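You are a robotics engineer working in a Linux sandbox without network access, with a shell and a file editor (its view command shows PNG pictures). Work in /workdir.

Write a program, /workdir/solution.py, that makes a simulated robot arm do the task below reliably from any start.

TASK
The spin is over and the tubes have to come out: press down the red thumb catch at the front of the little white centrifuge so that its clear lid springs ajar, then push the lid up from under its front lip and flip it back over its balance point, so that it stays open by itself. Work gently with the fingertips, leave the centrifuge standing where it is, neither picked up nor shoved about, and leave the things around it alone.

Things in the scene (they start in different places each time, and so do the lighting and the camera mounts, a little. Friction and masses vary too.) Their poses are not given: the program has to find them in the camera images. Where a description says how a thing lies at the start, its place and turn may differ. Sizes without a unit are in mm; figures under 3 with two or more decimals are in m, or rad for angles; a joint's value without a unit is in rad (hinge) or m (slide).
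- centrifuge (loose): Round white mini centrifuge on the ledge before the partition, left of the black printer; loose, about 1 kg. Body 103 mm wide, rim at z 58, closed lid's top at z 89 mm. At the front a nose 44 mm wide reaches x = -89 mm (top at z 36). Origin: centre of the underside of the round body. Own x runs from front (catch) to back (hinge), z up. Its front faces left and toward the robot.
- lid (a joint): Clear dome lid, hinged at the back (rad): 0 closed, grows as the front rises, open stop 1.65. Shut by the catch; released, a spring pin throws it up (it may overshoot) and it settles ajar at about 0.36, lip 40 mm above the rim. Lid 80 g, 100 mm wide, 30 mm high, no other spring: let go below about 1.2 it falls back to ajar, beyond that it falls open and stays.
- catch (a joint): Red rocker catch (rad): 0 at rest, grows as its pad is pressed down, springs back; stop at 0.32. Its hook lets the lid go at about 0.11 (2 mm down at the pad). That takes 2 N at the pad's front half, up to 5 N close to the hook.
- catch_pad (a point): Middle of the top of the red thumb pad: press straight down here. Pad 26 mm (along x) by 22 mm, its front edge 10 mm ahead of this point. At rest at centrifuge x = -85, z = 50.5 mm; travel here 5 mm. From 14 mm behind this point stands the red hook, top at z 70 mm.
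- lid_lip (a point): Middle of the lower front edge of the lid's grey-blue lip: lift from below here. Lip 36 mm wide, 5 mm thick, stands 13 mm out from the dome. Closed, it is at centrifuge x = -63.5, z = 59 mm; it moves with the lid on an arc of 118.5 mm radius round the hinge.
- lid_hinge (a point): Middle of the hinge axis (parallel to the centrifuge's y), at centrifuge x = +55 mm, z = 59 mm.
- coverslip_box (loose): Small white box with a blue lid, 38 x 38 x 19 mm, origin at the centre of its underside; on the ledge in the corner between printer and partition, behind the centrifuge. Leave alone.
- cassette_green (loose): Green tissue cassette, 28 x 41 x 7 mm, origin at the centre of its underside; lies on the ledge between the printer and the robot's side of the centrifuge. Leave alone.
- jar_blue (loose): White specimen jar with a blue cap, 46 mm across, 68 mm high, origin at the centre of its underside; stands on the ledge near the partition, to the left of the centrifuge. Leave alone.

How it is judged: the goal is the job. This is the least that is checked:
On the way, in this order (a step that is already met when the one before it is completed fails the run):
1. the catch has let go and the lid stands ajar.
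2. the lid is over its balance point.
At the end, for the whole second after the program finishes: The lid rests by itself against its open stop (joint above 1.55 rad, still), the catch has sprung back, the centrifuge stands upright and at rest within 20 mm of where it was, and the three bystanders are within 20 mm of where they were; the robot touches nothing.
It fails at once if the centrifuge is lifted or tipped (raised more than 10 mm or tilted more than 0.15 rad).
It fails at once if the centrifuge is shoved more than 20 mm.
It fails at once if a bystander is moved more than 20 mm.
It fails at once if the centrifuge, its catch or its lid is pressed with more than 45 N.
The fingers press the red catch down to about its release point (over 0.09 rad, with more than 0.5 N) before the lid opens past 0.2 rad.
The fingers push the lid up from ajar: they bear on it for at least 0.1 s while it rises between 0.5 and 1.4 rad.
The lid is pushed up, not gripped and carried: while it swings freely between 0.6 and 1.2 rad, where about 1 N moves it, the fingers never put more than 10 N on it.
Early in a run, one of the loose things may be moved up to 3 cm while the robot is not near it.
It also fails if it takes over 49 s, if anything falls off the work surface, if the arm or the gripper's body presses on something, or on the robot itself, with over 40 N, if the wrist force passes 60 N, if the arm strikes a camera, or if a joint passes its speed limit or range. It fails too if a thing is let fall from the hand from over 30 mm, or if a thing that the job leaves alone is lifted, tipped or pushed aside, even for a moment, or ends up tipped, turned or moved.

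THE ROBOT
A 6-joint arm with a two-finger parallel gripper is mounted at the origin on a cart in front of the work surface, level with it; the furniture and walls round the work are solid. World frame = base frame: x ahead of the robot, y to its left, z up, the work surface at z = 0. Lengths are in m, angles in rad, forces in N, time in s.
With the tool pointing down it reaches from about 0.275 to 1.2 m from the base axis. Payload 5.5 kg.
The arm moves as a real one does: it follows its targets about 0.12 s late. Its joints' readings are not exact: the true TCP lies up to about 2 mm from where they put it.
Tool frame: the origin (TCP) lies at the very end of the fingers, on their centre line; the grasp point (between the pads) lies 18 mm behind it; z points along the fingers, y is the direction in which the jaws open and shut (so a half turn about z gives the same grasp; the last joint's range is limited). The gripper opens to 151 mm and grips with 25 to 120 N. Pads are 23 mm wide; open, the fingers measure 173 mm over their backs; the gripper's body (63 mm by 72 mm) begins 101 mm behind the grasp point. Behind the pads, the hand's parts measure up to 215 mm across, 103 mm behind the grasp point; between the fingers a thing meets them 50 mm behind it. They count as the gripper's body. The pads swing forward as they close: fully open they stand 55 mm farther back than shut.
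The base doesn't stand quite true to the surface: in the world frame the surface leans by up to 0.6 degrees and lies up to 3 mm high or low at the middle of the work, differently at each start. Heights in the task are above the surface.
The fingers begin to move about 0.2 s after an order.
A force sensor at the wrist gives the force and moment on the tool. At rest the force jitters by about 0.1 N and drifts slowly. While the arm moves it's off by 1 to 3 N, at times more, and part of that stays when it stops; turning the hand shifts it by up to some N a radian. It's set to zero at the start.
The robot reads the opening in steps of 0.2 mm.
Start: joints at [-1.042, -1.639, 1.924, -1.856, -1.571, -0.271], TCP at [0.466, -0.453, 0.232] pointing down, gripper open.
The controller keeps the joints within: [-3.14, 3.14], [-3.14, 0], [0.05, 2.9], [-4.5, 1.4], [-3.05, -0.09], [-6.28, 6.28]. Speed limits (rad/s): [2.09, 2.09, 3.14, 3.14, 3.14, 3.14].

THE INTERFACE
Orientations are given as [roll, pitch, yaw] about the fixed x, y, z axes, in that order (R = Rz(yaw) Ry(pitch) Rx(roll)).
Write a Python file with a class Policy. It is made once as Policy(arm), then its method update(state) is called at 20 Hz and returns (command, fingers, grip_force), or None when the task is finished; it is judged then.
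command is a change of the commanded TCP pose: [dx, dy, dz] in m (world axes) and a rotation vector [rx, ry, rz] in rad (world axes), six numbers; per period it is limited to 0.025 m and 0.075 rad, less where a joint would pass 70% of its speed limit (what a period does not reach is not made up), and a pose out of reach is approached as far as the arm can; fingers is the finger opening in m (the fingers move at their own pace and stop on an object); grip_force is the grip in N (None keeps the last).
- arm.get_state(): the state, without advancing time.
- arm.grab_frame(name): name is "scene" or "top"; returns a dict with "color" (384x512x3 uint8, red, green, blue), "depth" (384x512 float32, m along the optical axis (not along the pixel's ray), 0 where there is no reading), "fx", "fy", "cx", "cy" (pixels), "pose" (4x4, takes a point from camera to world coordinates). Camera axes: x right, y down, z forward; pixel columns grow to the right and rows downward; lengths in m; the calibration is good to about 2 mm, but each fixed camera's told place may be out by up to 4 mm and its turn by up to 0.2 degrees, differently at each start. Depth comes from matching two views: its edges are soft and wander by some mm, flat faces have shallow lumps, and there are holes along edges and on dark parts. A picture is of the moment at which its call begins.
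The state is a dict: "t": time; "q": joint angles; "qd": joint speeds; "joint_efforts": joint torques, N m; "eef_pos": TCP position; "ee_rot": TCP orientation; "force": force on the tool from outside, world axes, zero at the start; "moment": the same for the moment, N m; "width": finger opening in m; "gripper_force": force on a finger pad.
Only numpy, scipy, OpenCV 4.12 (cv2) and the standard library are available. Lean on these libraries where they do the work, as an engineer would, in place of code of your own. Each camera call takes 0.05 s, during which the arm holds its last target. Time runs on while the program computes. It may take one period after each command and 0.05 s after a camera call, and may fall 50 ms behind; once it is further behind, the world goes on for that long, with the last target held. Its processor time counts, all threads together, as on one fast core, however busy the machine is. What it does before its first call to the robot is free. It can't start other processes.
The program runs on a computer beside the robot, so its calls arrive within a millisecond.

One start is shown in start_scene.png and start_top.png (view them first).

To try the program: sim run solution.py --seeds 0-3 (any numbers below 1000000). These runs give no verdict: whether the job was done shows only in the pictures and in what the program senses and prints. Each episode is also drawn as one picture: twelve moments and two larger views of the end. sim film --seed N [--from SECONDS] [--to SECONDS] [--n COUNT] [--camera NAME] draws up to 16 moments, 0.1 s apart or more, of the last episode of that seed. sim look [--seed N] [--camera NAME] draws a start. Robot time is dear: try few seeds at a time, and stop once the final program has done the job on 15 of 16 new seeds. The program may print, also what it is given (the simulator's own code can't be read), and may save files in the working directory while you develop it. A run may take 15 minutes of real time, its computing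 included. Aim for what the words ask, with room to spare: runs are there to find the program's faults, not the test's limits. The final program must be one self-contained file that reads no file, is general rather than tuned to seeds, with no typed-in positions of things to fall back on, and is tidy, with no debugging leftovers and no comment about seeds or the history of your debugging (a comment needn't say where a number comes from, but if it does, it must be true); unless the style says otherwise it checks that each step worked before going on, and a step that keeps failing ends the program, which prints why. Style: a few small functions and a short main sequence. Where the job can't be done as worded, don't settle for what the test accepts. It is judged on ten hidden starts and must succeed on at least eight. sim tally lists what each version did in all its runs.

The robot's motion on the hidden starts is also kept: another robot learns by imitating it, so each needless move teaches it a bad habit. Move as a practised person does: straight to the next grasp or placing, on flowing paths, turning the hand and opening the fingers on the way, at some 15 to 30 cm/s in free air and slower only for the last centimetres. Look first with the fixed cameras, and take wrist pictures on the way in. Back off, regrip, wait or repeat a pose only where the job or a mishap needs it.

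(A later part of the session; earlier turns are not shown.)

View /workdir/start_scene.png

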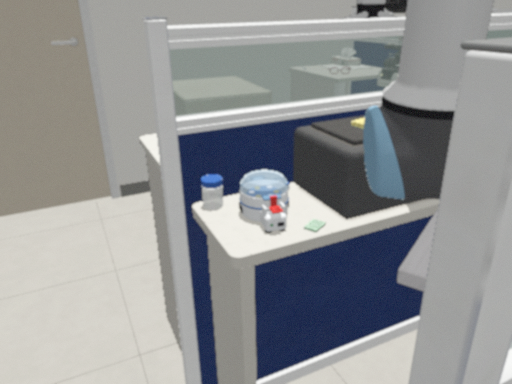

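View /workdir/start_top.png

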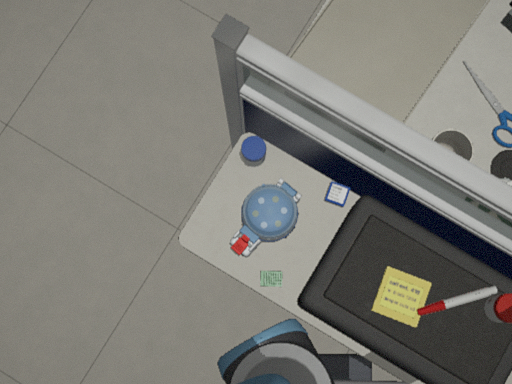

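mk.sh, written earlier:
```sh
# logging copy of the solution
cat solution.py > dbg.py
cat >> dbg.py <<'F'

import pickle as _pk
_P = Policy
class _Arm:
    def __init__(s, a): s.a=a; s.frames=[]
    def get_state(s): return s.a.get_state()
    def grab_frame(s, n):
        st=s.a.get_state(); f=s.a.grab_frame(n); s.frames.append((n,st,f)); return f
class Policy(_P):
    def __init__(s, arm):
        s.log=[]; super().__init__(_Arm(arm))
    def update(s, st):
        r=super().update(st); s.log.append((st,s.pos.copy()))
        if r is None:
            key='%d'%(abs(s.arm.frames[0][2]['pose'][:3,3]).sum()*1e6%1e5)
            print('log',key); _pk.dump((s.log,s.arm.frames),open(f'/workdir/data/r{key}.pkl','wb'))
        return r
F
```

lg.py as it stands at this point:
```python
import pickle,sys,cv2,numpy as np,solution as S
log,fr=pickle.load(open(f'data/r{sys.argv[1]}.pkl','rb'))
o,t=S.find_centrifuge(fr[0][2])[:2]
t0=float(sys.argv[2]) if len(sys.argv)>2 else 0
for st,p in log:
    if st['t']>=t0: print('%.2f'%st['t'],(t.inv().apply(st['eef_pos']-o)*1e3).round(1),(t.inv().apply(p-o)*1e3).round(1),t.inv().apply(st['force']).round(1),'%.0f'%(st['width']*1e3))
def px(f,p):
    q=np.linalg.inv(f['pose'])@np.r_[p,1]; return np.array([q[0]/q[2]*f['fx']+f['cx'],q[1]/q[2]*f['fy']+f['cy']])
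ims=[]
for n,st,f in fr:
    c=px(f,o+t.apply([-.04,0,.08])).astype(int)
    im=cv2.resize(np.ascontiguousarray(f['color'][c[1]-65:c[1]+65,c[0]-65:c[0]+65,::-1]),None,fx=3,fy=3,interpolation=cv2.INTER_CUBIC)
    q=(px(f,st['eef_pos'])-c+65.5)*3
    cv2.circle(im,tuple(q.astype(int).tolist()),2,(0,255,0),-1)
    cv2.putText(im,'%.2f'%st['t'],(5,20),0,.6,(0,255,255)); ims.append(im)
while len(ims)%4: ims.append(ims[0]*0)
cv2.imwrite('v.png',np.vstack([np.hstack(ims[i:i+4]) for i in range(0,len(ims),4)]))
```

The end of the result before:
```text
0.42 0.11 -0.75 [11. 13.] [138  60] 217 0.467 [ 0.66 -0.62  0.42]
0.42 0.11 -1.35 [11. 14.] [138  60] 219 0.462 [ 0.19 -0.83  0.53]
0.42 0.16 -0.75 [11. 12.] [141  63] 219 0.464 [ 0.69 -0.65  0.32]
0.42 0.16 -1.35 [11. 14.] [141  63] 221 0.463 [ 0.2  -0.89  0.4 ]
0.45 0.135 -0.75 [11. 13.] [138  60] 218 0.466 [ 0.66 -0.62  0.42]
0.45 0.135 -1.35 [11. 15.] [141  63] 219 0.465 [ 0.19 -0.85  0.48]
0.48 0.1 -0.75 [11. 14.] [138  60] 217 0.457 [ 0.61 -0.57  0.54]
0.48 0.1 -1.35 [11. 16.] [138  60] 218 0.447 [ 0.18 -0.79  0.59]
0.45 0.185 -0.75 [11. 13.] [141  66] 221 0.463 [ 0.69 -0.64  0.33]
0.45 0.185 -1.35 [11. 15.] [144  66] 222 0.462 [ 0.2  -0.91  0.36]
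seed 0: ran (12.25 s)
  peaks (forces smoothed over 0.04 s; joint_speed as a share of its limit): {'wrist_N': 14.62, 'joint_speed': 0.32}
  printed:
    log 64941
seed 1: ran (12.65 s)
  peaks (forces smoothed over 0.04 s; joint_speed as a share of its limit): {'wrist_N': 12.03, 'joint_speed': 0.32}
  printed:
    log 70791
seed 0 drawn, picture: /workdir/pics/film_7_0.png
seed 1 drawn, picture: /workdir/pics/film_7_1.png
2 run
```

```bash
cd /workdir; sed -i "s/(t.inv().apply(st\['eef_pos'\]-o)\*1e3)/(t.inv().apply(st['eef_pos']+S.Rotation.from_euler('xyz',st['ee_rot']).apply([.0115,0,0])-o)*1e3)/" lg.py; sed -i 's/s.log.append((st,s.pos.copy()))/s.log.append((st,s.edge.copy()))/' mk.sh; python3 lg.py 64941 3; cp v.png v0.png;  python3 lg.py 70791 5.5
```

View /workdir/v0.png

View /workdir/v.png

```text
3.00 [ 29.7  18.8 400. ] [-18.9  20.2 365.7] [ 2.3 -0.6  0.9] -0
3.05 [ 18.1  20.  390.8] [-28.8  20.6 354.5] [1.5 0.3 1.7] -0
3.10 [  6.9  20.9 381. ] [-38.2  20.6 342.9] [-1.   2.5  0.9] -0
3.15 [ -3.8  21.6 370.7] [-47.   20.4 330.8] [ 0.2  1.6 -0.4] -0
3.20 [-14.   21.9 359.8] [-55.   19.8 318.2] [ 1.   0.4 -0.1] -0
3.30 [-30.2  21.3 339.5] [-62.3  18.9 305.1] [ 1.   0.7 -2. ] -0
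3.35 [-35.8  21.4 332. ] [-68.9  17.7 291.8] [2.8 0.3 2. ] -0
3.40 [-42.1  21.2 322.3] [-74.8  16.1 278.1] [1.7 0.3 2. ] -0
3.45 [-48.8  20.4 310.6] [-79.8  14.3 264.2] [0.6 0.6 1.7] -0
3.50 [-55.3  19.1 297.8] [-84.1  12.2 250. ] [ 0.1  2.2 -1.1] -0
3.55 [-61.2  17.6 284.4] [-87.6   9.8 235.8] [ 1.8  1.6 -1.4] -0
3.60 [-66.4  15.7 270.6] [-90.2   7.2 222.1] [-0.3  0.3 -1.8] -0
3.65 [-70.9  13.6 256.6] [-92.1   4.7 209.5] [ 0.3  0.2 -1.2] -0
3.70 [-74.6  11.1 242.7] [-93.4   2.3 198. ] [ 1.1  0.8 -0.1] -0
3.75 [-77.6   8.6 229.1] [-94.2   0.  187.5] [ 0.4  1.  -1.3] -0
3.80 [-79.8   5.9 216.4] [-94.2   0.  178. ] [ 1.2  1.5 -0.3] -0
3.90 [-82.3   1.1 196.2] [-94.2  -0.  168.6] [ 1.1  0.5 -3.4] 0
3.95 [-82.7   0.6 189.8] [-94.2  -0.  159.2] [0.1 1.5 0.2] -0
4.00 [-82.9   0.6 182.3] [-94.2   0.  149.8] [-0.   0.4  0.2] 0
4.05 [-83.    0.5 173.6] [-94.2   0.  140.3] [1.2 1.4 0.3] -0
4.10 [-83.    0.4 164.5] [-94.2   0.  130.9] [ 1.7  1.3 -0.2] -0
4.15 [-83.    0.3 155.1] [-94.2   0.  121.5] [ 2.1  1.  -0.7] 0
4.20 [-83.    0.3 145.7] [-94.2   0.  112.1] [2.2 1.6 0.7] 0
4.25 [-83.    0.3 136.3] [-94.2   0.  102.6] [2.  0.8 0.5] 0
4.30 [-83.    0.3 126.8] [-94.2   0.   93.6] [1.4 1.2 0.5] 0
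4.35 [-83.    0.3 117.4] [-94.2  -0.   85.7] [ 1.8  1.  -1.1] 0
4.40 [-83.    0.2 108.1] [-94.2   0.   78.9] [ 0.1  0.1 -0.3] 0
4.45 [-83.    0.1  99.3] [-94.2   0.   73.2] [ 0.3  1.7 -1.7] 0
4.50 [-83.    0.   91.2] [-94.2   0.   68.6] [ 0.8  1.  -1.5] 0
4.55 [-83.   -0.1  84.1] [-94.2   0.   65.1] [ 0.1  2.  -1.7] 0
4.60 [-83.   -0.2  78.1] [-94.2   0.   62.8] [ 0.6  1.5 -1. ] 0
4.65 [-83.   -0.2  73.2] [-94.2   0.   61.5] [ 1.1  1.4 -1.4] 0
4.70 [-83.   -0.3  69.4] [-94.2   0.   61.5] [ 1.5  0.4 -0.8] 0
4.75 [-83.   -0.2  66.8] [-94.2   0.   61.5] [ 1.5  0.4 -0.5] 0
4.80 [-83.   -0.3  65.1] [-94.2   0.   61.5] [ 1.   0.7 -1.2] 0
4.85 [-83.   -0.3  64.4] [-94.2   0.   61.5] [ 1.3  1.  -0.7] 0
4.90 [-83.   -0.2  64.1] [-94.2   0.   61.5] [ 0.9  1.2 -0.3] 0
4.95 [-83.   -0.1  64. ] [-94.2   0.   61. ] [ 0.8  1.2 -0.3] 0
5.10 [-83.  -0.  64.] [-94.2   0.   60.5] [ 0.9  0.9 -0.3] 0
5.15 [-83.    0.   63.9] [-94.2   0.   60. ] [ 0.8  0.6 -0.3] 0
5.20 [-83.    0.   63.5] [-94.2   0.   59.5] [ 1.1  0.8 -0.4] 0
5.25 [-83.    0.   63.1] [-94.2   0.   59. ] [ 1.5  0.7 -0. ] 0
5.30 [-83.    0.   62.6] [-94.2   0.   58.5] [ 1.   1.2 -0.4] 0
5.35 [-83.    0.   62.2] [-94.2   0.   58. ] [0.7 1.2 0.3] 0
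5.40 [-83.    0.   61.7] [-94.2   0.   57.5] [ 0.5  0.8 -0.5] 0
5.45 [-83.    0.   61.2] [-94.2   0.   57. ] [ 0.9  0.9 -0. ] 0
5.50 [-83.    0.   60.7] [-94.2   0.   56.5] [ 1.   0.7 -0.3] 0
5.55 [-83.    0.   60.2] [-94.2   0.   56. ] [1.  1.1 0.4] 0
5.60 [-83.    0.   59.7] [-94.2   0.   55.5] [ 1.1  0.8 -0.1] 0
5.65 [-83.    0.   59.2] [-94.2   0.   55. ] [0.7 0.8 0.1] 0
5.70 [-83.    0.   58.7] [-94.2   0.   54.5] [ 0.9  0.9 -0. ] 0
5.75 [-83.    0.   58.2] [-94.2   0.   54. ] [ 1.2  1.1 -0.1] 0
5.80 [-83.    0.   57.7] [-94.2   0.   53.5] [ 1.   1.2 -0.2] 0
5.85 [-83.    0.   57.2] [-94.2   0.   53. ] [ 1.   1.1 -0.2] 0
5.90 [-83.    0.   56.7] [-94.2   0.   52.5] [1.2 1.  0.1] 0
5.95 [-83.    0.   56.2] [-94.2   0.   52. ] [ 1.1  1.4 -0. ] 0
6.00 [-83.    0.   55.7] [-94.2   0.   51.5] [0.8 1.6 0.4] 0
6.05 [-83.    0.   55.2] [-94.2   0.   51. ] [0.7 0.8 1.1] 0
6.10 [-83.    0.1  54.7] [-94.2   0.   50.5] [-0.2  0.9  1.2] 0
6.15 [-83.1   0.1  54.2] [-94.2   0.   50. ] [-0.4  0.7  1.2] 0
6.20 [-83.1   0.1  53.7] [-94.2   0.   49.5] [-0.9  0.5  1.5] 0
6.25 [-83.1   0.1  53.2] [-94.2   0.   49. ] [-1.3  0.2  1.5] 0
6.30 [-83.2   0.1  52.7] [-94.2   0.   48.5] [-1.7  0.1  1.5] 0
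6.35 [-83.2   0.1  52.2] [-94.2   0.   48. ] [-1.7  0.4  1.8] 0
6.40 [-83.2   0.1  51.7] [-94.2   0.   47.5] [-1.7  0.5  1.3] 0
6.45 [-83.2   0.1  51.2] [-94.2   0.   47. ] [-2.   0.6  1.6] 0
6.50 [-83.2   0.1  50.7] [-94.2   0.   46.5] [-2.2  0.4  1.6] 0
6.55 [-83.2   0.1  50.2] [-94.2   0.   46. ] [-2.   0.3  1.8] 0
6.60 [-83.2   0.1  49.7] [-94.2   0.   45.5] [-2.1  0.3  2.1] 0
6.65 [-83.2   0.1  49.2] [-94.2   0.   45. ] [-2.4  0.5  2.3] 0
6.70 [-83.2   0.1  48.8] [-94.2   0.   44.5] [-2.4  0.7  2.9] 0
6.75 [-83.2   0.2  48.3] [-94.2   0.   44. ] [-2.3  0.6  3.2] 0
6.80 [-83.2   0.2  47.8] [-94.2   0.   44.8] [-2.8 -0.3  5.2] 0
6.95 [-83.1   0.8  47.4] [-94.2  -0.   46.3] [-3.1 -2.  14.1] 0
7.00 [-83.1   1.   47.6] [-94.2  -0.   49. ] [-2.3 -0.6  8.9] 0
7.05 [-83.1   0.6  48.1] [-94.1   0.   51.9] [-0.3  1.8  2.3] -0
7.10 [-83.    0.2  49.2] [-93.9   0.   54.7] [0.2 1.9 1.5] -0
7.15 [-82.9   0.   51.3] [-93.6  -0.   57.6] [0.5 2.2 1.3] -0
7.20 [-82.8   0.   53.8] [-93.2   0.   60.5] [1.1 1.  0.4] -0
7.25 [-82.6   0.   56.5] [-92.7   0.   63.3] [ 0.4  0.9 -0.9] -0
7.30 [-82.4  -0.   59.3] [-91.9  -0.   66. ] [ 0.9  0.9 -0.4] -0
7.35 [-82.    0.   62.1] [-90.7   0.   68.6] [0.9 1.7 0.4] -0
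7.40 [-81.5   0.   64.9] [-88.9   0.   70.8] [0.5 1.  0.6] -0
7.45 [-80.7   0.1  67.7] [-86.5  -0.   72.4] [-0.  1.  0.] -0
7.50 [-79.5   0.1  70.3] [-83.8  -0.   73.2] [0.6 1.  0.3] -0
7.55 [-77.8   0.1  72.5] [-80.9   0.   73.6] [0.6 1.7 0.1] -0
7.60 [-75.7   0.2  74.3] [-78.    0.   73.7] [ 0.5  1.2 -0.1] -0
7.65 [-73.2   0.2  75.5] [-75.1   0.   73.8] [ 1.   0.5 -0. ] -0
7.70 [-70.5   0.2  76.2] [-72.2   0.   73.9] [ 0.5  1.1 -0.5] -0
7.75 [-67.7   0.1  76.6] [-69.5  -0.   74.1] [0.5 0.5 0. ] -0
7.80 [-64.9   0.1  76.8] [-67.8   0.   74.2] [ 0.3  1.5 -0.2] -0
7.85 [-62.1   0.   77. ] [-67.2  -0.   74.3] [ 1.   1.4 -0.1] -0
7.90 [-59.7   0.   77.2] [-67.2  -0.   74.3] [0.4 1.2 0. ] -0
7.95 [-58.   -0.   77.4] [-67.2  -0.   74.3] [ 0.9  1.  -0.2] -0
8.00 [-57.   -0.   77.5] [-67.2  -0.   74.3] [ 1.   0.7 -0.3] -0
8.05 [-56.5  -0.   77.5] [-67.2  -0.   74.3] [ 0.7  1.2 -0.6] -0
8.10 [-56.3  -0.   77.5] [-67.2  -0.   74.3] [ 0.6  1.3 -0. ] -0
8.15 [-56.2  -0.   77.6] [-66.6  -0.   74.5] [ 0.7  1.1 -0.2] -0
8.30 [-56.1   0.   77.6] [-66.   -0.   74.6] [ 0.8  1.3 -0.4] -0
8.35 [-56.   -0.   77.7] [-65.4  -0.   74.8] [1.  0.7 0.2] -0
8.40 [-55.6  -0.   77.8] [-64.4  -0.   75.3] [1. 1. 0.] -0
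8.45 [-55.1  -0.   77.9] [-63.   -0.   76.1] [ 0.7  0.7 -0. ] 0
8.50 [-54.4  -0.   78.2] [-61.6  -0.   77.5] [ 0.7  1.2 -0.5] -0
8.55 [-53.5  -0.1  78.7] [-60.4  -0.   79.4] [ 1.   1.  -0.8] -0
8.60 [-52.3  -0.1  79.5] [-59.6  -0.   82. ] [ 1.2  1.  -0.9] -0
8.65 [-51.1  -0.1  80.8] [-59.  -0.  85.] [ 2.1  0.7 -1.4] -0
8.70 [-50.   -0.2  82.6] [-58.7  -0.   88.4] [ 1.5  0.8 -0.6] -0
8.75 [-49.1  -0.2  84.9] [-58.3  -0.   92.1] [ 0.8  1.7 -1. ] -0
8.80 [-48.5  -0.2  87.7] [-57.5  -0.   96.2] [ 0.8  1.4 -1.4] -0
8.85 [-48.   -0.2  91. ] [-55.9  -0.  100.4] [ 0.2  0.4 -1.8] -0
8.90 [-47.4  -0.1  94.6] [-53.4   0.  104.5] [ 1.2  0.8 -1.2] -0
8.95 [-46.5  -0.1  98.6] [-50.6  -0.  108.4] [ 0.9 -0.6 -1.2] -0
9.00 [-44.9  -0.  102.7] [-47.6  -0.  112.2] [1.3 0.7 0.1] -0
9.05 [-42.8   0.  106.8] [-44.5   0.  116. ] [ 1.2  0.  -0.2] -0
9.10 [-40.3   0.  110.8] [-41.3  -0.  119.7] [ 0.7  0.3 -0.6] -0
9.15 [-37.5   0.  114.8] [-38.    0.  123.2] [ 0.6  1.4 -0.1] -0
9.20 [-34.5   0.  118.6] [-34.6   0.  126.7] [ 0.9  0.8 -0.6] -0
9.25 [-3.140e+01  1.000e-01  1.224e+02] [-31.   0. 130.] [0.  0.8 0.2] -0
9.30 [-2.820e+01  1.000e-01  1.261e+02] [-27.2   0.  133.1] [ 0.6  0.6 -0.6] -0
9.35 [-2.480e+01  1.000e-01  1.297e+02] [-23.3  -0.  136. ] [ 0.5  1.3 -0.3] -0
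9.40 [-2.130e+01  1.000e-01  1.331e+02] [-19.3   0.  138.8] [ 0.3 -0.   0.7] -0
9.45 [-1.770e+01  1.000e-01  1.364e+02] [-15.2   0.  141.4] [0.4 1.1 0.5] -0
9.50 [-1.390e+01  1.000e-01  1.395e+02] [-10.9   0.  143.9] [ 0.4  0.4 -0. ] -0
9.55 [-9.900e+00  1.000e-01  1.425e+02] [ -6.6  -0.  146.2] [ 0.7  1.5 -0.8] 0
9.60 [-5.900e+00  1.000e-01  1.452e+02] [ -2.2  -0.  148.3] [1.7 2.2 1.1] 0
9.65 [-1.800e+00  1.000e-01  1.479e+02] [  2.2   0.  150.3] [ 1.9  1.8 -0. ] 0
9.70 [2.500e+00 1.000e-01 1.503e+02] [  6.5   0.  151.9] [ 0.7  1.4 -0.6] 0
9.75 [6.800e+00 1.000e-01 1.526e+02] [ 10.4   0.  153.3] [ 1.4  0.9 -0.4] 0
9.80 [1.110e+01 1.000e-01 1.547e+02] [ 14.    0.  154.5] [ 0.7  1.1 -0.3] 0
9.85 [1.520e+01 1.000e-01 1.566e+02] [ 17.4   0.  155.4] [1.  1.1 0. ] 0
9.90 [1.910e+01 1.000e-01 1.582e+02] [ 20.3   0.  156.2] [ 0.4  0.4 -1.1] 0
9.95 [2.270e+01 1.000e-01 1.595e+02] [ 23.   -0.  156.9] [ 0.6  0.9 -1. ] 0
10.00 [ 26.1   0.  160.6] [ 25.3  -0.  157.4] [ 0.4  1.3 -1.2] 0
10.05 [ 29.1   0.  161.6] [ 27.3  -0.  157.7] [ 0.4  1.1 -1.1] 0
10.10 [ 31.8   0.  162.3] [ 28.9   0.  158. ] [ 1.3  1.5 -0.7] 0
10.15 [ 34.2   0.  163. ] [ 30.1  -0.  158.2] [ 0.5  1.3 -1.4] -0
10.20 [ 36.2   0.  163.5] [ 30.7  -0.  158.3] [ 0.8  0.9 -1.1] -0
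10.25 [ 37.9  -0.  163.8] [ 31.3  -0.  158.4] [ 0.9  0.3 -0.6] -0
10.30 [ 39.1  -0.  164.1] [ 31.8  -0.  158.5] [ 1.6  1.  -0.5] 0
10.35 [ 40.   -0.  164.3] [ 31.8  -0.  158.5] [ 1.7  1.  -1.1] 0
10.40 [ 40.7  -0.  164.4] [ 31.8  -0.  158.5] [ 0.9  0.8 -0.6] -0
10.45 [ 41.2  -0.  164.5] [ 31.8  -0.  158.5] [ 1.  1. -1.] -0
10.50 [ 41.4  -0.  164.6] [ 31.8  -0.  158.5] [ 1.1  1.2 -0.6] -0
10.55 [ 41.5  -0.  164.6] [ 31.8  -0.  158.5] [ 1.1  1.2 -0.8] -0
10.60 [ 41.5  -0.  164.6] [ 31.8  -0.  158.5] [ 1.1  1.3 -0.5] 0
10.65 [ 41.5   0.  164.6] [ 31.8  -0.  158.5] [ 1.   1.1 -0.6] -0
10.70 [ 41.6   0.  164.6] [ 31.8  -0.  158.5] [ 1.1  1.2 -0.8] -0
10.75 [ 41.6   0.  164.6] [ 31.8  -0.  158.5] [ 0.9  0.8 -0.8] -0
10.80 [ 41.6   0.  164.6] [ 31.8  -0.  158.5] [ 1.   1.  -0.9] 0
10.85 [ 41.6   0.  164.6] [ 31.8  -0.  158.5] [ 1.   1.  -0.9] -0
5.50 [-83.    0.   60.2] [-94.2  -0.   56. ] [-0.2 -0.   0.5] -0
5.55 [-83.    0.   59.7] [-94.2  -0.   55.5] [-0.2  0.3  0.7] -0
5.60 [-83.    0.   59.2] [-94.2  -0.   55. ] [-0.6  0.3  0.3] -0
5.65 [-83.   -0.   58.7] [-94.2  -0.   54.5] [-0.3  0.2  0.1] -0
5.70 [-83.    0.   58.2] [-94.2  -0.   54. ] [-0.4  0.   0.2] -0
5.75 [-83.    0.   57.7] [-94.2  -0.   53.5] [-0.7  0.6  0.3] -0
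5.80 [-83.   -0.   57.2] [-94.2  -0.   53. ] [-0.4  0.2  0.5] -0
5.85 [-83.    0.   56.7] [-94.2  -0.   52.5] [-0.4  0.2  0.4] -0
5.90 [-83.    0.   56.2] [-94.2  -0.   52. ] [-0.6  0.1  0.4] -0
5.95 [-83.    0.   55.7] [-94.2  -0.   51.5] [-0.7 -0.   0.2] -0
6.00 [-83.    0.   55.2] [-94.2  -0.   51. ] [-0.5 -0.6  0.6] -0
6.05 [-83.    0.   54.7] [-94.2  -0.   50.5] [-0.3  0.2  0.7] -0
6.10 [-83.    0.   54.2] [-94.2  -0.   50. ] [-0.6  0.1  0.7] -0
6.15 [-83.    0.   53.7] [-94.2  -0.   49.5] [-0.5  0.3  0.4] -0
6.20 [-83.    0.   53.2] [-94.2  -0.   49. ] [-0.7  0.3  0.6] -0
6.25 [-83.    0.   52.7] [-94.2  -0.   48.5] [-0.7  0.3  0.7] -0
6.30 [-83.    0.   52.2] [-94.2  -0.   48. ] [-0.3  0.2  0.3] -0
6.35 [-83.    0.   51.7] [-94.2  -0.   47.5] [-0.6 -0.2  1.1] -0
6.40 [-83.    0.   51.2] [-94.2  -0.   47. ] [-1.3  0.   1.8] -0
6.45 [-83.    0.   50.7] [-94.2  -0.   46.5] [-1.4 -0.1  1.5] -0
6.50 [-83.    0.   50.2] [-94.2  -0.   46. ] [-1.8 -0.2  1.7] -0
6.55 [-83.1   0.   49.6] [-94.2  -0.   45.5] [-2.7  0.2  2.1] -0
6.60 [-83.1   0.   49.1] [-94.2  -0.   45. ] [-2.9  0.2  1.9] -0
6.65 [-83.1   0.   48.6] [-94.2  -0.   44.5] [-2.6  0.   1.9] -0
6.70 [-83.1   0.   48.1] [-94.2  -0.   44. ] [-2.6 -0.3  2.3] -0
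6.75 [-83.1   0.1  47.7] [-94.2  -0.   43.5] [-2.8  0.5  2.3] -0
6.80 [-83.1   0.1  47.1] [-94.2  -0.   43. ] [-3.2  0.3  1.6] -0
6.85 [-83.1   0.1  46.7] [-94.2  -0.   42.5] [-3.2  0.5  2.1] -0
6.90 [-83.1   0.1  46.1] [-94.2  -0.   42. ] [-3.2  0.1  2.2] -0
6.95 [-83.1   0.1  45.7] [-94.2  -0.   41.5] [-3.5  0.2  2.4] -0
7.00 [-83.1   0.1  45.1] [-94.2  -0.   41. ] [-3.3  0.2  2.5] -0
7.05 [-83.2   0.1  44.6] [-94.2  -0.   40.5] [-2.9  0.3  2.3] -0
7.10 [-83.1   0.1  44.1] [-94.2  -0.   40. ] [-3.2  0.   2.6] -0
7.15 [-83.1   0.1  43.7] [-94.2   0.   40.8] [-4.6  0.2  5.7] -0
7.30 [-82.8   0.5  43.2] [-94.2   0.   42.3] [-4.4 -0.4 11.4] -0
7.35 [-82.7   0.7  43.4] [-94.2   0.   45. ] [-3.2 -0.9  7.6] -0
7.40 [-82.8   0.4  43.9] [-94.1  -0.   47.9] [-0.5  0.4  1.9] 0
7.45 [-83.    0.   45.1] [-94.   -0.   50.8] [0.1 0.8 1.8] 0
7.50 [-83.   -0.   47.2] [-93.8   0.   53.7] [0.1 0.3 1.8] 0
7.55 [-82.9  -0.   49.8] [-93.5  -0.   56.6] [ 0.1 -0.5  1. ] 0
7.60 [-82.7  -0.   52.5] [-93.1  -0.   59.4] [-0.4  0.2  0.2] 0
7.65 [-82.5  -0.   55.3] [-92.6  -0.   62.3] [-0.1 -0.4  0.4] -0
7.70 [-82.3  -0.   58.2] [-91.8  -0.   65.1] [-0.1 -0.3  0.6] -0
7.75 [-81.9   0.   61. ] [-90.7  -0.   67.7] [ 0.  -0.8  1.2] -0
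7.80 [-81.3   0.   63.9] [-89.1  -0.   70.1] [-0.6 -0.5  1.4] -0
7.85 [-80.6   0.   66.7] [-86.9  -0.   71.9] [-1.4  0.1  0.3] 0
7.90 [-79.5   0.1  69.3] [-84.2  -0.   73. ] [-0.6  0.   0.8] -0
7.95 [-77.9   0.1  71.7] [-81.4   0.   73.5] [-0.2  0.9  1.2] -0
8.00 [-75.9   0.1  73.7] [-78.5  -0.   73.7] [-1.   0.3  1.4] -0
8.05 [-73.5   0.2  75. ] [-75.6  -0.   73.8] [-1.5  0.3  0.2] -0
8.10 [-70.8   0.2  75.9] [-72.7  -0.   73.9] [-1.  -0.   1.1] -0
8.15 [-68.1   0.1  76.4] [-69.9   0.   74.1] [0.2 0.1 0.7] -0
8.20 [-65.3   0.1  76.7] [-68.2  -0.   74.2] [-1.1  1.  -0.2] -0
8.25 [-62.5   0.1  76.9] [-67.6  -0.   74.3] [-0.9 -0.2  0.2] -0
8.30 [-60.1   0.   77.1] [-67.6  -0.   74.3] [-1.1  0.2  1.1] -0
8.35 [-58.4  -0.   77.3] [-67.6  -0.   74.3] [-0.4  0.   0.3] -0
8.40 [-57.4  -0.   77.3] [-67.6  -0.   74.3] [-0.1  0.4  0.7] -0
8.45 [-56.9  -0.   77.4] [-67.6  -0.   74.3] [-0.4  0.4  0.2] -0
8.50 [-56.7  -0.   77.4] [-67.6  -0.   74.3] [-0.3  0.4  0.4] -0
8.55 [-56.6  -0.   77.5] [-67.   -0.   74.5] [-0.7  0.3  0.6] -0
8.70 [-56.5  -0.   77.5] [-66.4  -0.   74.6] [-0.8  0.1  0.4] -0
8.75 [-56.3  -0.   77.5] [-65.8  -0.   74.8] [-0.4  0.3  0.4] -0
8.80 [-56.   -0.   77.7] [-64.8  -0.   75.3] [-0.6  0.1  0.2] -0
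8.85 [-55.5  -0.   77.8] [-63.5  -0.   76.1] [-0.4  0.1  0.4] -0
8.90 [-54.8  -0.   78.1] [-62.1  -0.   77.5] [-0.7 -0.1  0.1] 0
8.95 [-53.9  -0.   78.6] [-60.8  -0.   79.4] [-0.8 -0.  -0. ] -0
9.00 [-52.7  -0.1  79.4] [-60.  -0.  82.] [-0.4 -0.1 -0.2] -0
9.05 [-51.5  -0.1  80.7] [-59.4   0.   85. ] [-0.1  0.4 -0.4] -0
9.10 [-50.4  -0.1  82.5] [-59.1  -0.   88.4] [-0.3 -0.2 -0.2] -0
9.15 [-49.5  -0.1  84.8] [-58.7   0.   92.2] [-0.5  0.3  0.5] -0
9.20 [-48.9  -0.1  87.6] [-57.9  -0.   96.2] [-0.3  0.7  0.7] -0
9.25 [-48.4  -0.1  90.9] [-56.3   0.  100.4] [-0.3  0.8  0.5] -0
9.30 [-47.8  -0.1  94.5] [-53.9   0.  104.5] [-1.   1.   0.2] -0
9.35 [-46.9  -0.   98.4] [-51.1  -0.  108.5] [-0.6 -0.6  0.2] -0
9.40 [-45.3  -0.  102.5] [-48.1   0.  112.3] [-1.3  0.1 -0.5] -0
9.45 [-43.2   0.  106.6] [-45.    0.  116.1] [-1.9  0.3  0.4] -0
9.50 [-4.070e+01  1.000e-01  1.106e+02] [-41.9  -0.  119.8] [-3.2  0.2  0.9] 0
9.55 [-3.800e+01  1.000e-01  1.146e+02] [-38.6   0.  123.4] [-3.4  1.2  2.2] 0
9.60 [-3.500e+01  1.000e-01  1.185e+02] [-35.2  -0.  126.9] [-2.7  0.6  1.7] -0
9.65 [-3.190e+01  1.000e-01  1.223e+02] [-31.6   0.  130.2] [-0.9  0.   0.9] -0
9.70 [-2.870e+01  1.000e-01  1.259e+02] [-27.9  -0.  133.3] [-0.8  0.5  1.5] -0
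9.75 [-2.530e+01  1.000e-01  1.295e+02] [-24.    0.  136.2] [-1.2  0.3  1.6] -0
9.80 [-2.180e+01  1.000e-01  1.329e+02] [-20.   0. 139.] [-0.5 -0.1  2.4] -0
9.85 [-1.810e+01  1.000e-01  1.362e+02] [-15.9   0.  141.6] [-0.9  0.1  1.5] -0
9.90 [-1.430e+01  1.000e-01  1.393e+02] [-11.7   0.  144.1] [-0.8 -0.1  0.6] -0
9.95 [-1.040e+01  1.000e-01  1.423e+02] [ -7.4   0.  146.4] [-1.1  0.2  0.3] -0
10.00 [-6.40e+00  1.00e-01  1.45e+02] [ -3.    0.  148.5] [-0.9  1.1  0.6] -0
10.05 [-2.300e+00  1.000e-01  1.477e+02] [  1.5  -0.  150.5] [-0.4  1.6  1.9] -0
10.10 [2.000e+00 1.000e-01 1.501e+02] [  5.7   0.  152.1] [-0.1  1.2  0.7] -0
10.15 [6.300e+00 1.000e-01 1.524e+02] [  9.6  -0.  153.5] [-0.6  0.2  2. ] -0
10.20 [1.050e+01 1.000e-01 1.545e+02] [ 13.2  -0.  154.7] [-0.9  0.6  2. ] -0
10.25 [1.470e+01 1.000e-01 1.563e+02] [ 16.5  -0.  155.6] [-0.5  0.6  1.6] -0
10.30 [1.860e+01 1.000e-01 1.579e+02] [ 19.5  -0.  156.4] [0.9 0.7 1.1] -0
10.35 [2.220e+01 1.000e-01 1.592e+02] [ 22.2  -0.  157. ] [-0.2  0.3  1.2] -0
10.40 [ 25.5   0.  160.3] [ 24.4  -0.  157.5] [-0.5  0.6  0.5] -0
10.45 [ 28.5   0.  161.3] [ 26.4  -0.  157.9] [-0.8  0.4  1.8] -0
10.50 [ 31.2   0.  162. ] [ 28.   -0.  158.2] [-0.3  0.6  0.5] -0
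10.55 [ 33.6   0.  162.6] [ 29.2  -0.  158.4] [-0.3 -0.1  0.2] -0
10.60 [ 35.6   0.  163.1] [ 29.8   0.  158.5] [-0.1  0.8  0.5] -0
10.65 [ 37.3  -0.  163.5] [ 30.4  -0.  158.6] [-0.5  0.3  0.4] -0
10.70 [ 38.5  -0.  163.8] [ 30.9  -0.  158.7] [-0.7  0.1  1. ] -0
10.75 [ 39.4  -0.  163.9] [ 30.9  -0.  158.7] [-1.   0.6  0.4] -0
10.80 [ 40.1  -0.  164.1] [ 30.9  -0.  158.7] [-1.3  0.3  0.6] -0
10.85 [ 40.5  -0.  164.2] [ 30.9  -0.  158.7] [-1.2  0.4  0.9] -0
10.90 [ 40.8  -0.  164.2] [ 30.9  -0.  158.7] [-0.8  0.5  1. ] -0
10.95 [ 40.9  -0.  164.3] [ 30.9  -0.  158.7] [-0.9  0.6  0.9] -0
11.00 [ 40.9  -0.  164.3] [ 30.9  -0.  158.7] [-0.7  0.2  0.6] -0
11.05 [ 40.9  -0.  164.3] [ 30.9  -0.  158.7] [-1.   0.4  0.7] -0
11.10 [ 40.9  -0.  164.3] [ 30.9  -0.  158.7] [-0.8  0.4  0.9] -0
11.15 [ 41.    0.  164.3] [ 30.9  -0.  158.7] [-0.9  0.4  0.5] -0
11.20 [ 41.   -0.  164.3] [ 30.9  -0.  158.7] [-0.7  0.5  0.6] -0
11.25 [ 41.    0.  164.3] [ 30.9  -0.  158.7] [-0.9  0.4  0.7] -0
```

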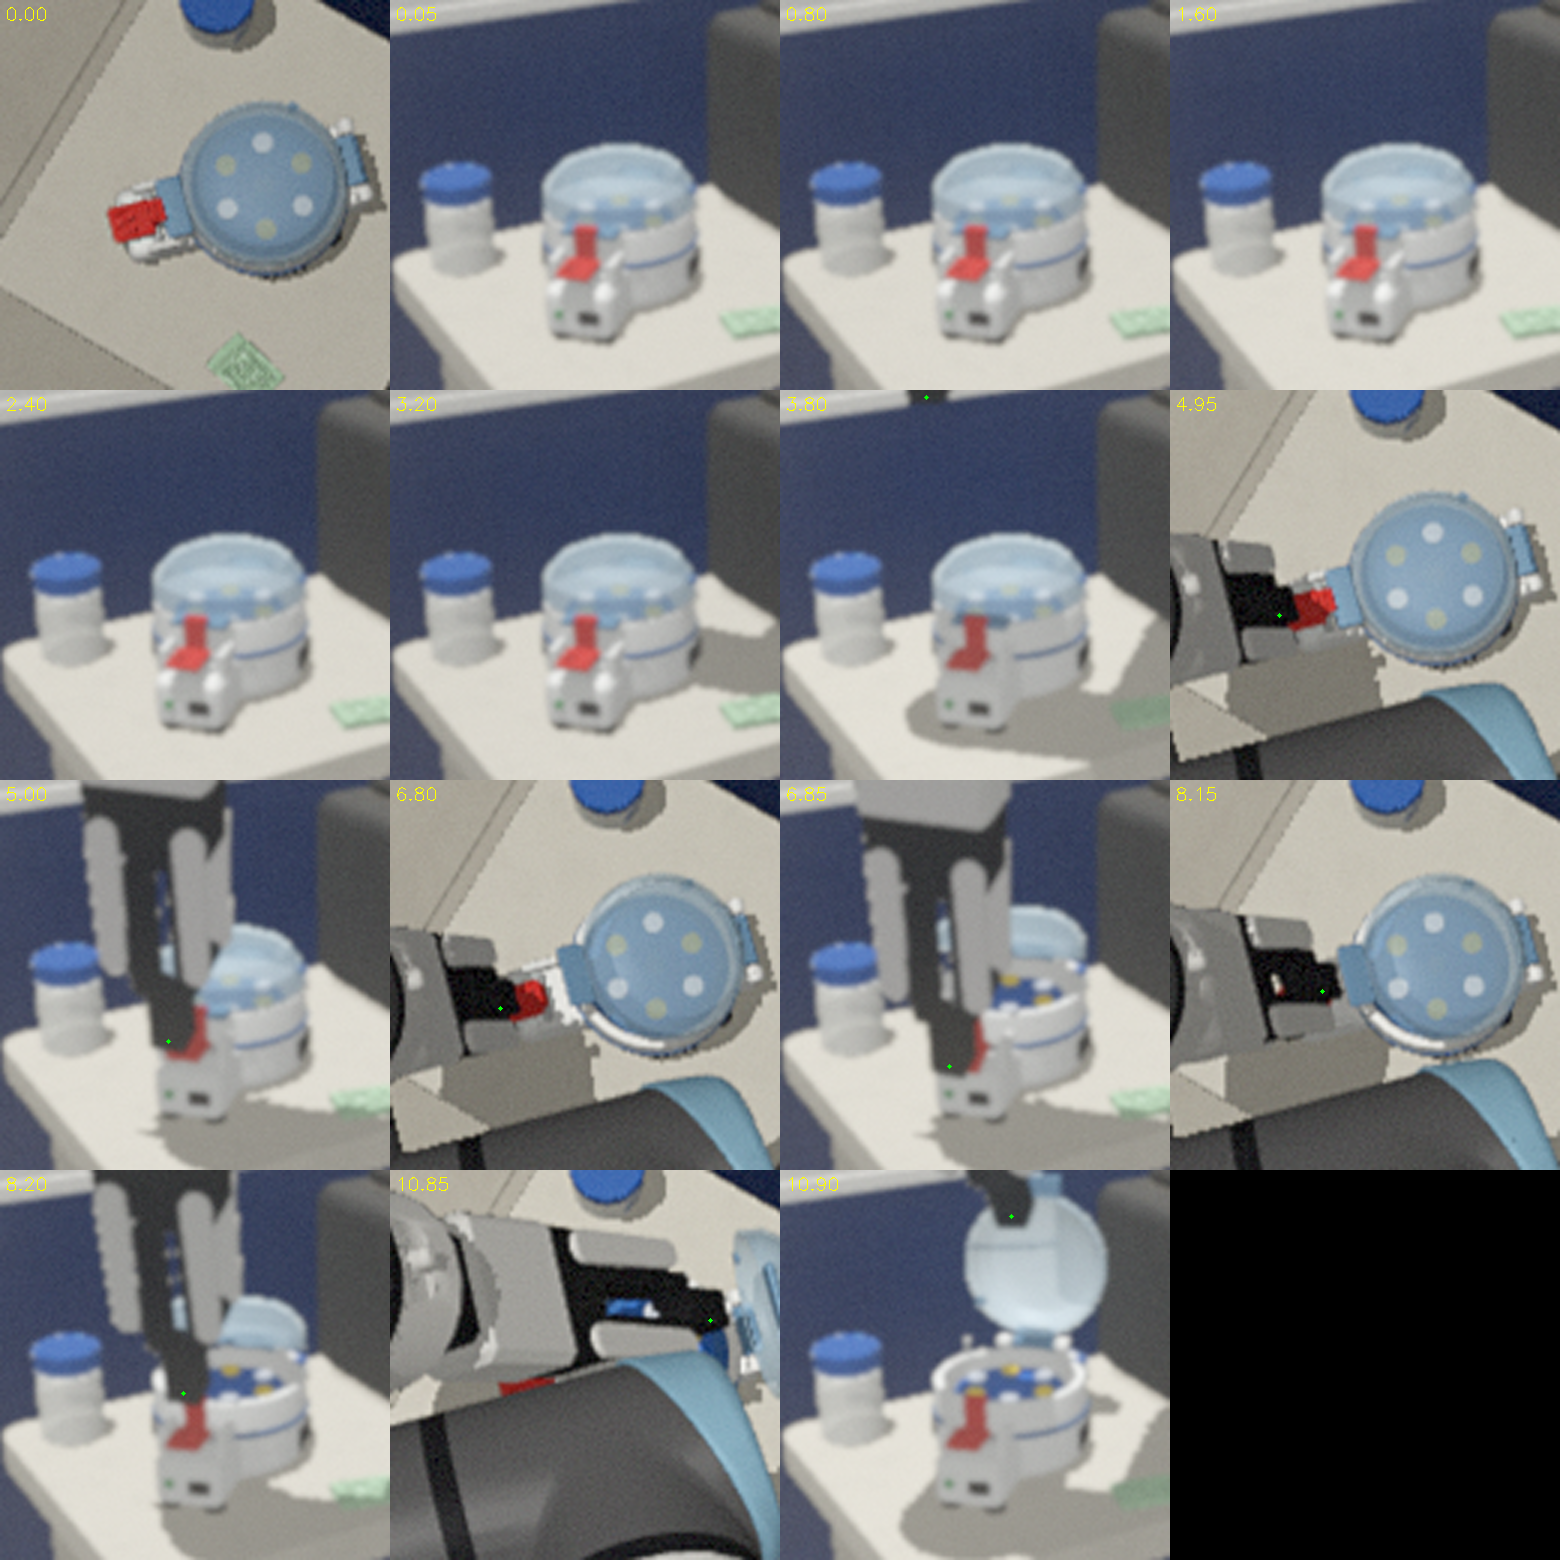

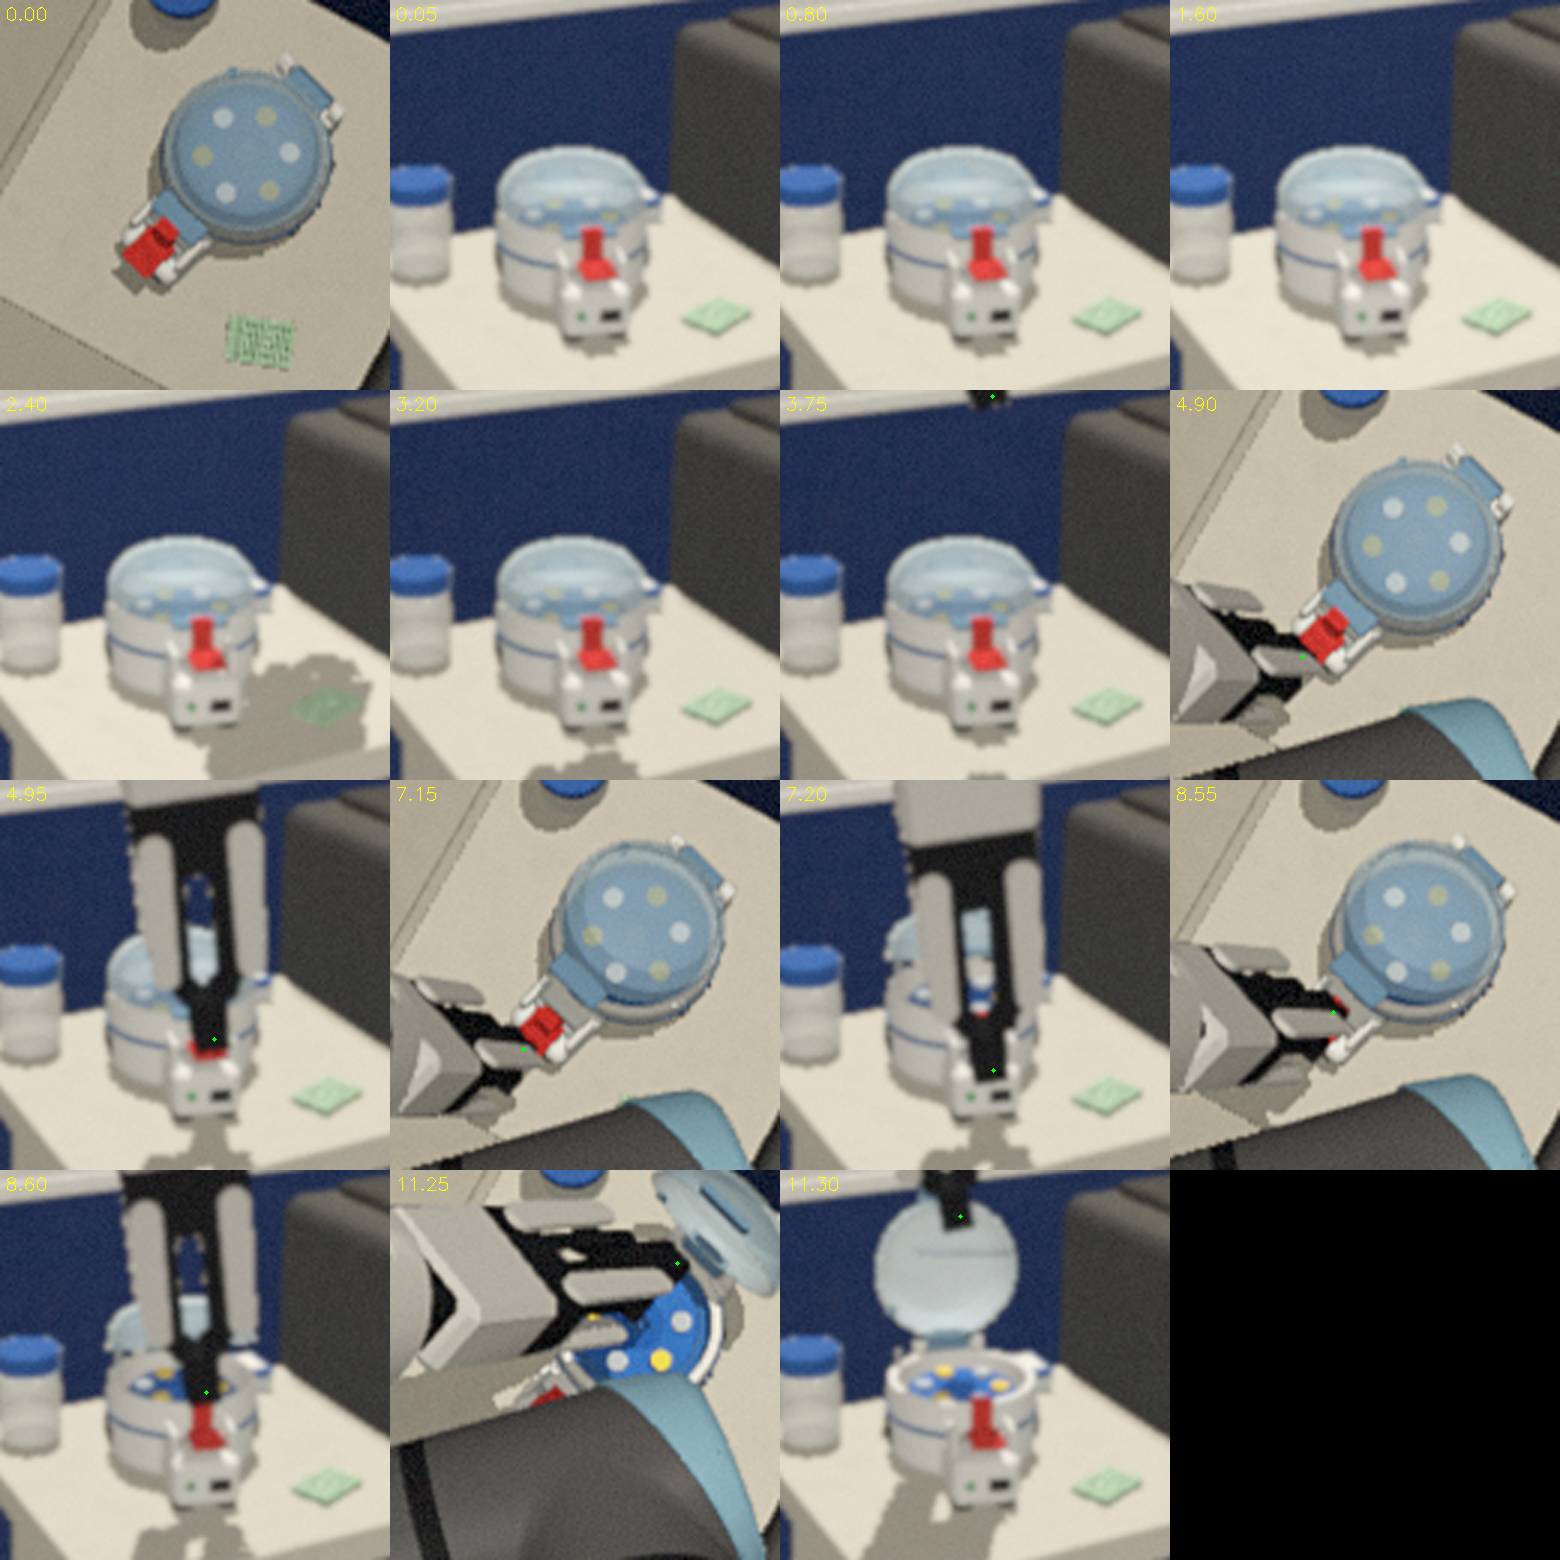

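```bash
cd /workdir; cat > e.py <<'E'
import pickle,glob,cv2,numpy as np,solution as S
np.set_printoptions(precision=1,suppress=True)
def ortho(f,z,x0,x1,y0,y1):
    X,Y=np.meshgrid(np.arange(x1,x0,-.001),np.arange(y1,y0,-.001),indexing='ij')
    q=(np.stack([X,Y,X*0+z],-1)-f['pose'][:3,3])@f['pose'][:3,:3]
    return cv2.remap(f['color'],(q[...,0]/q[...,2]*f['fx']+f['cx']).astype('f'),(q[...,1]/q[...,2]*f['fy']+f['cy']).astype('f'),1)
ims=[]
for fn in sorted(glob.glob('data/g*')):
    f=pickle.load(open(fn,'rb'))[0][1]
    r,b=S.tints(f); c=f['color'].astype(float)
    y=S.blobs((c[...,1]-c[...,2])>50,500)
    print([S.at_height(f,m,.165)*1e3 for m in y], [S.at_height(f,m,.24)*1e3 for m in S.blobs(b>.13,300) if S.at_height(f,m,.24)[0]<.27])
    ims.append(ortho(f,0,.28,.64,0,.32)[...,::-1])
top=np.hstack(ims)
L=[]
for k in(64941,70791):
    fr=[a for a in pickle.load(open(f'data/r{k}.pkl','rb'))[1] if a[0]=='top']
    L.append(fr[1][2]['color'][...,::-1])
cv2.imwrite('v.png',np.vstack([top[:,:1280],np.pad(np.hstack(L),((0,0),(0,256),(0,0)))]))
E
python3 e.py
```

View /workdir/v.png

```text
[array([297.4, -99.1, 165. ])] []
[array([ 297.2, -106.8,  165. ])] []
[array([ 300.9, -104.4,  165. ])] []
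[array([ 301.1, -103.5,  165. ])] []
```

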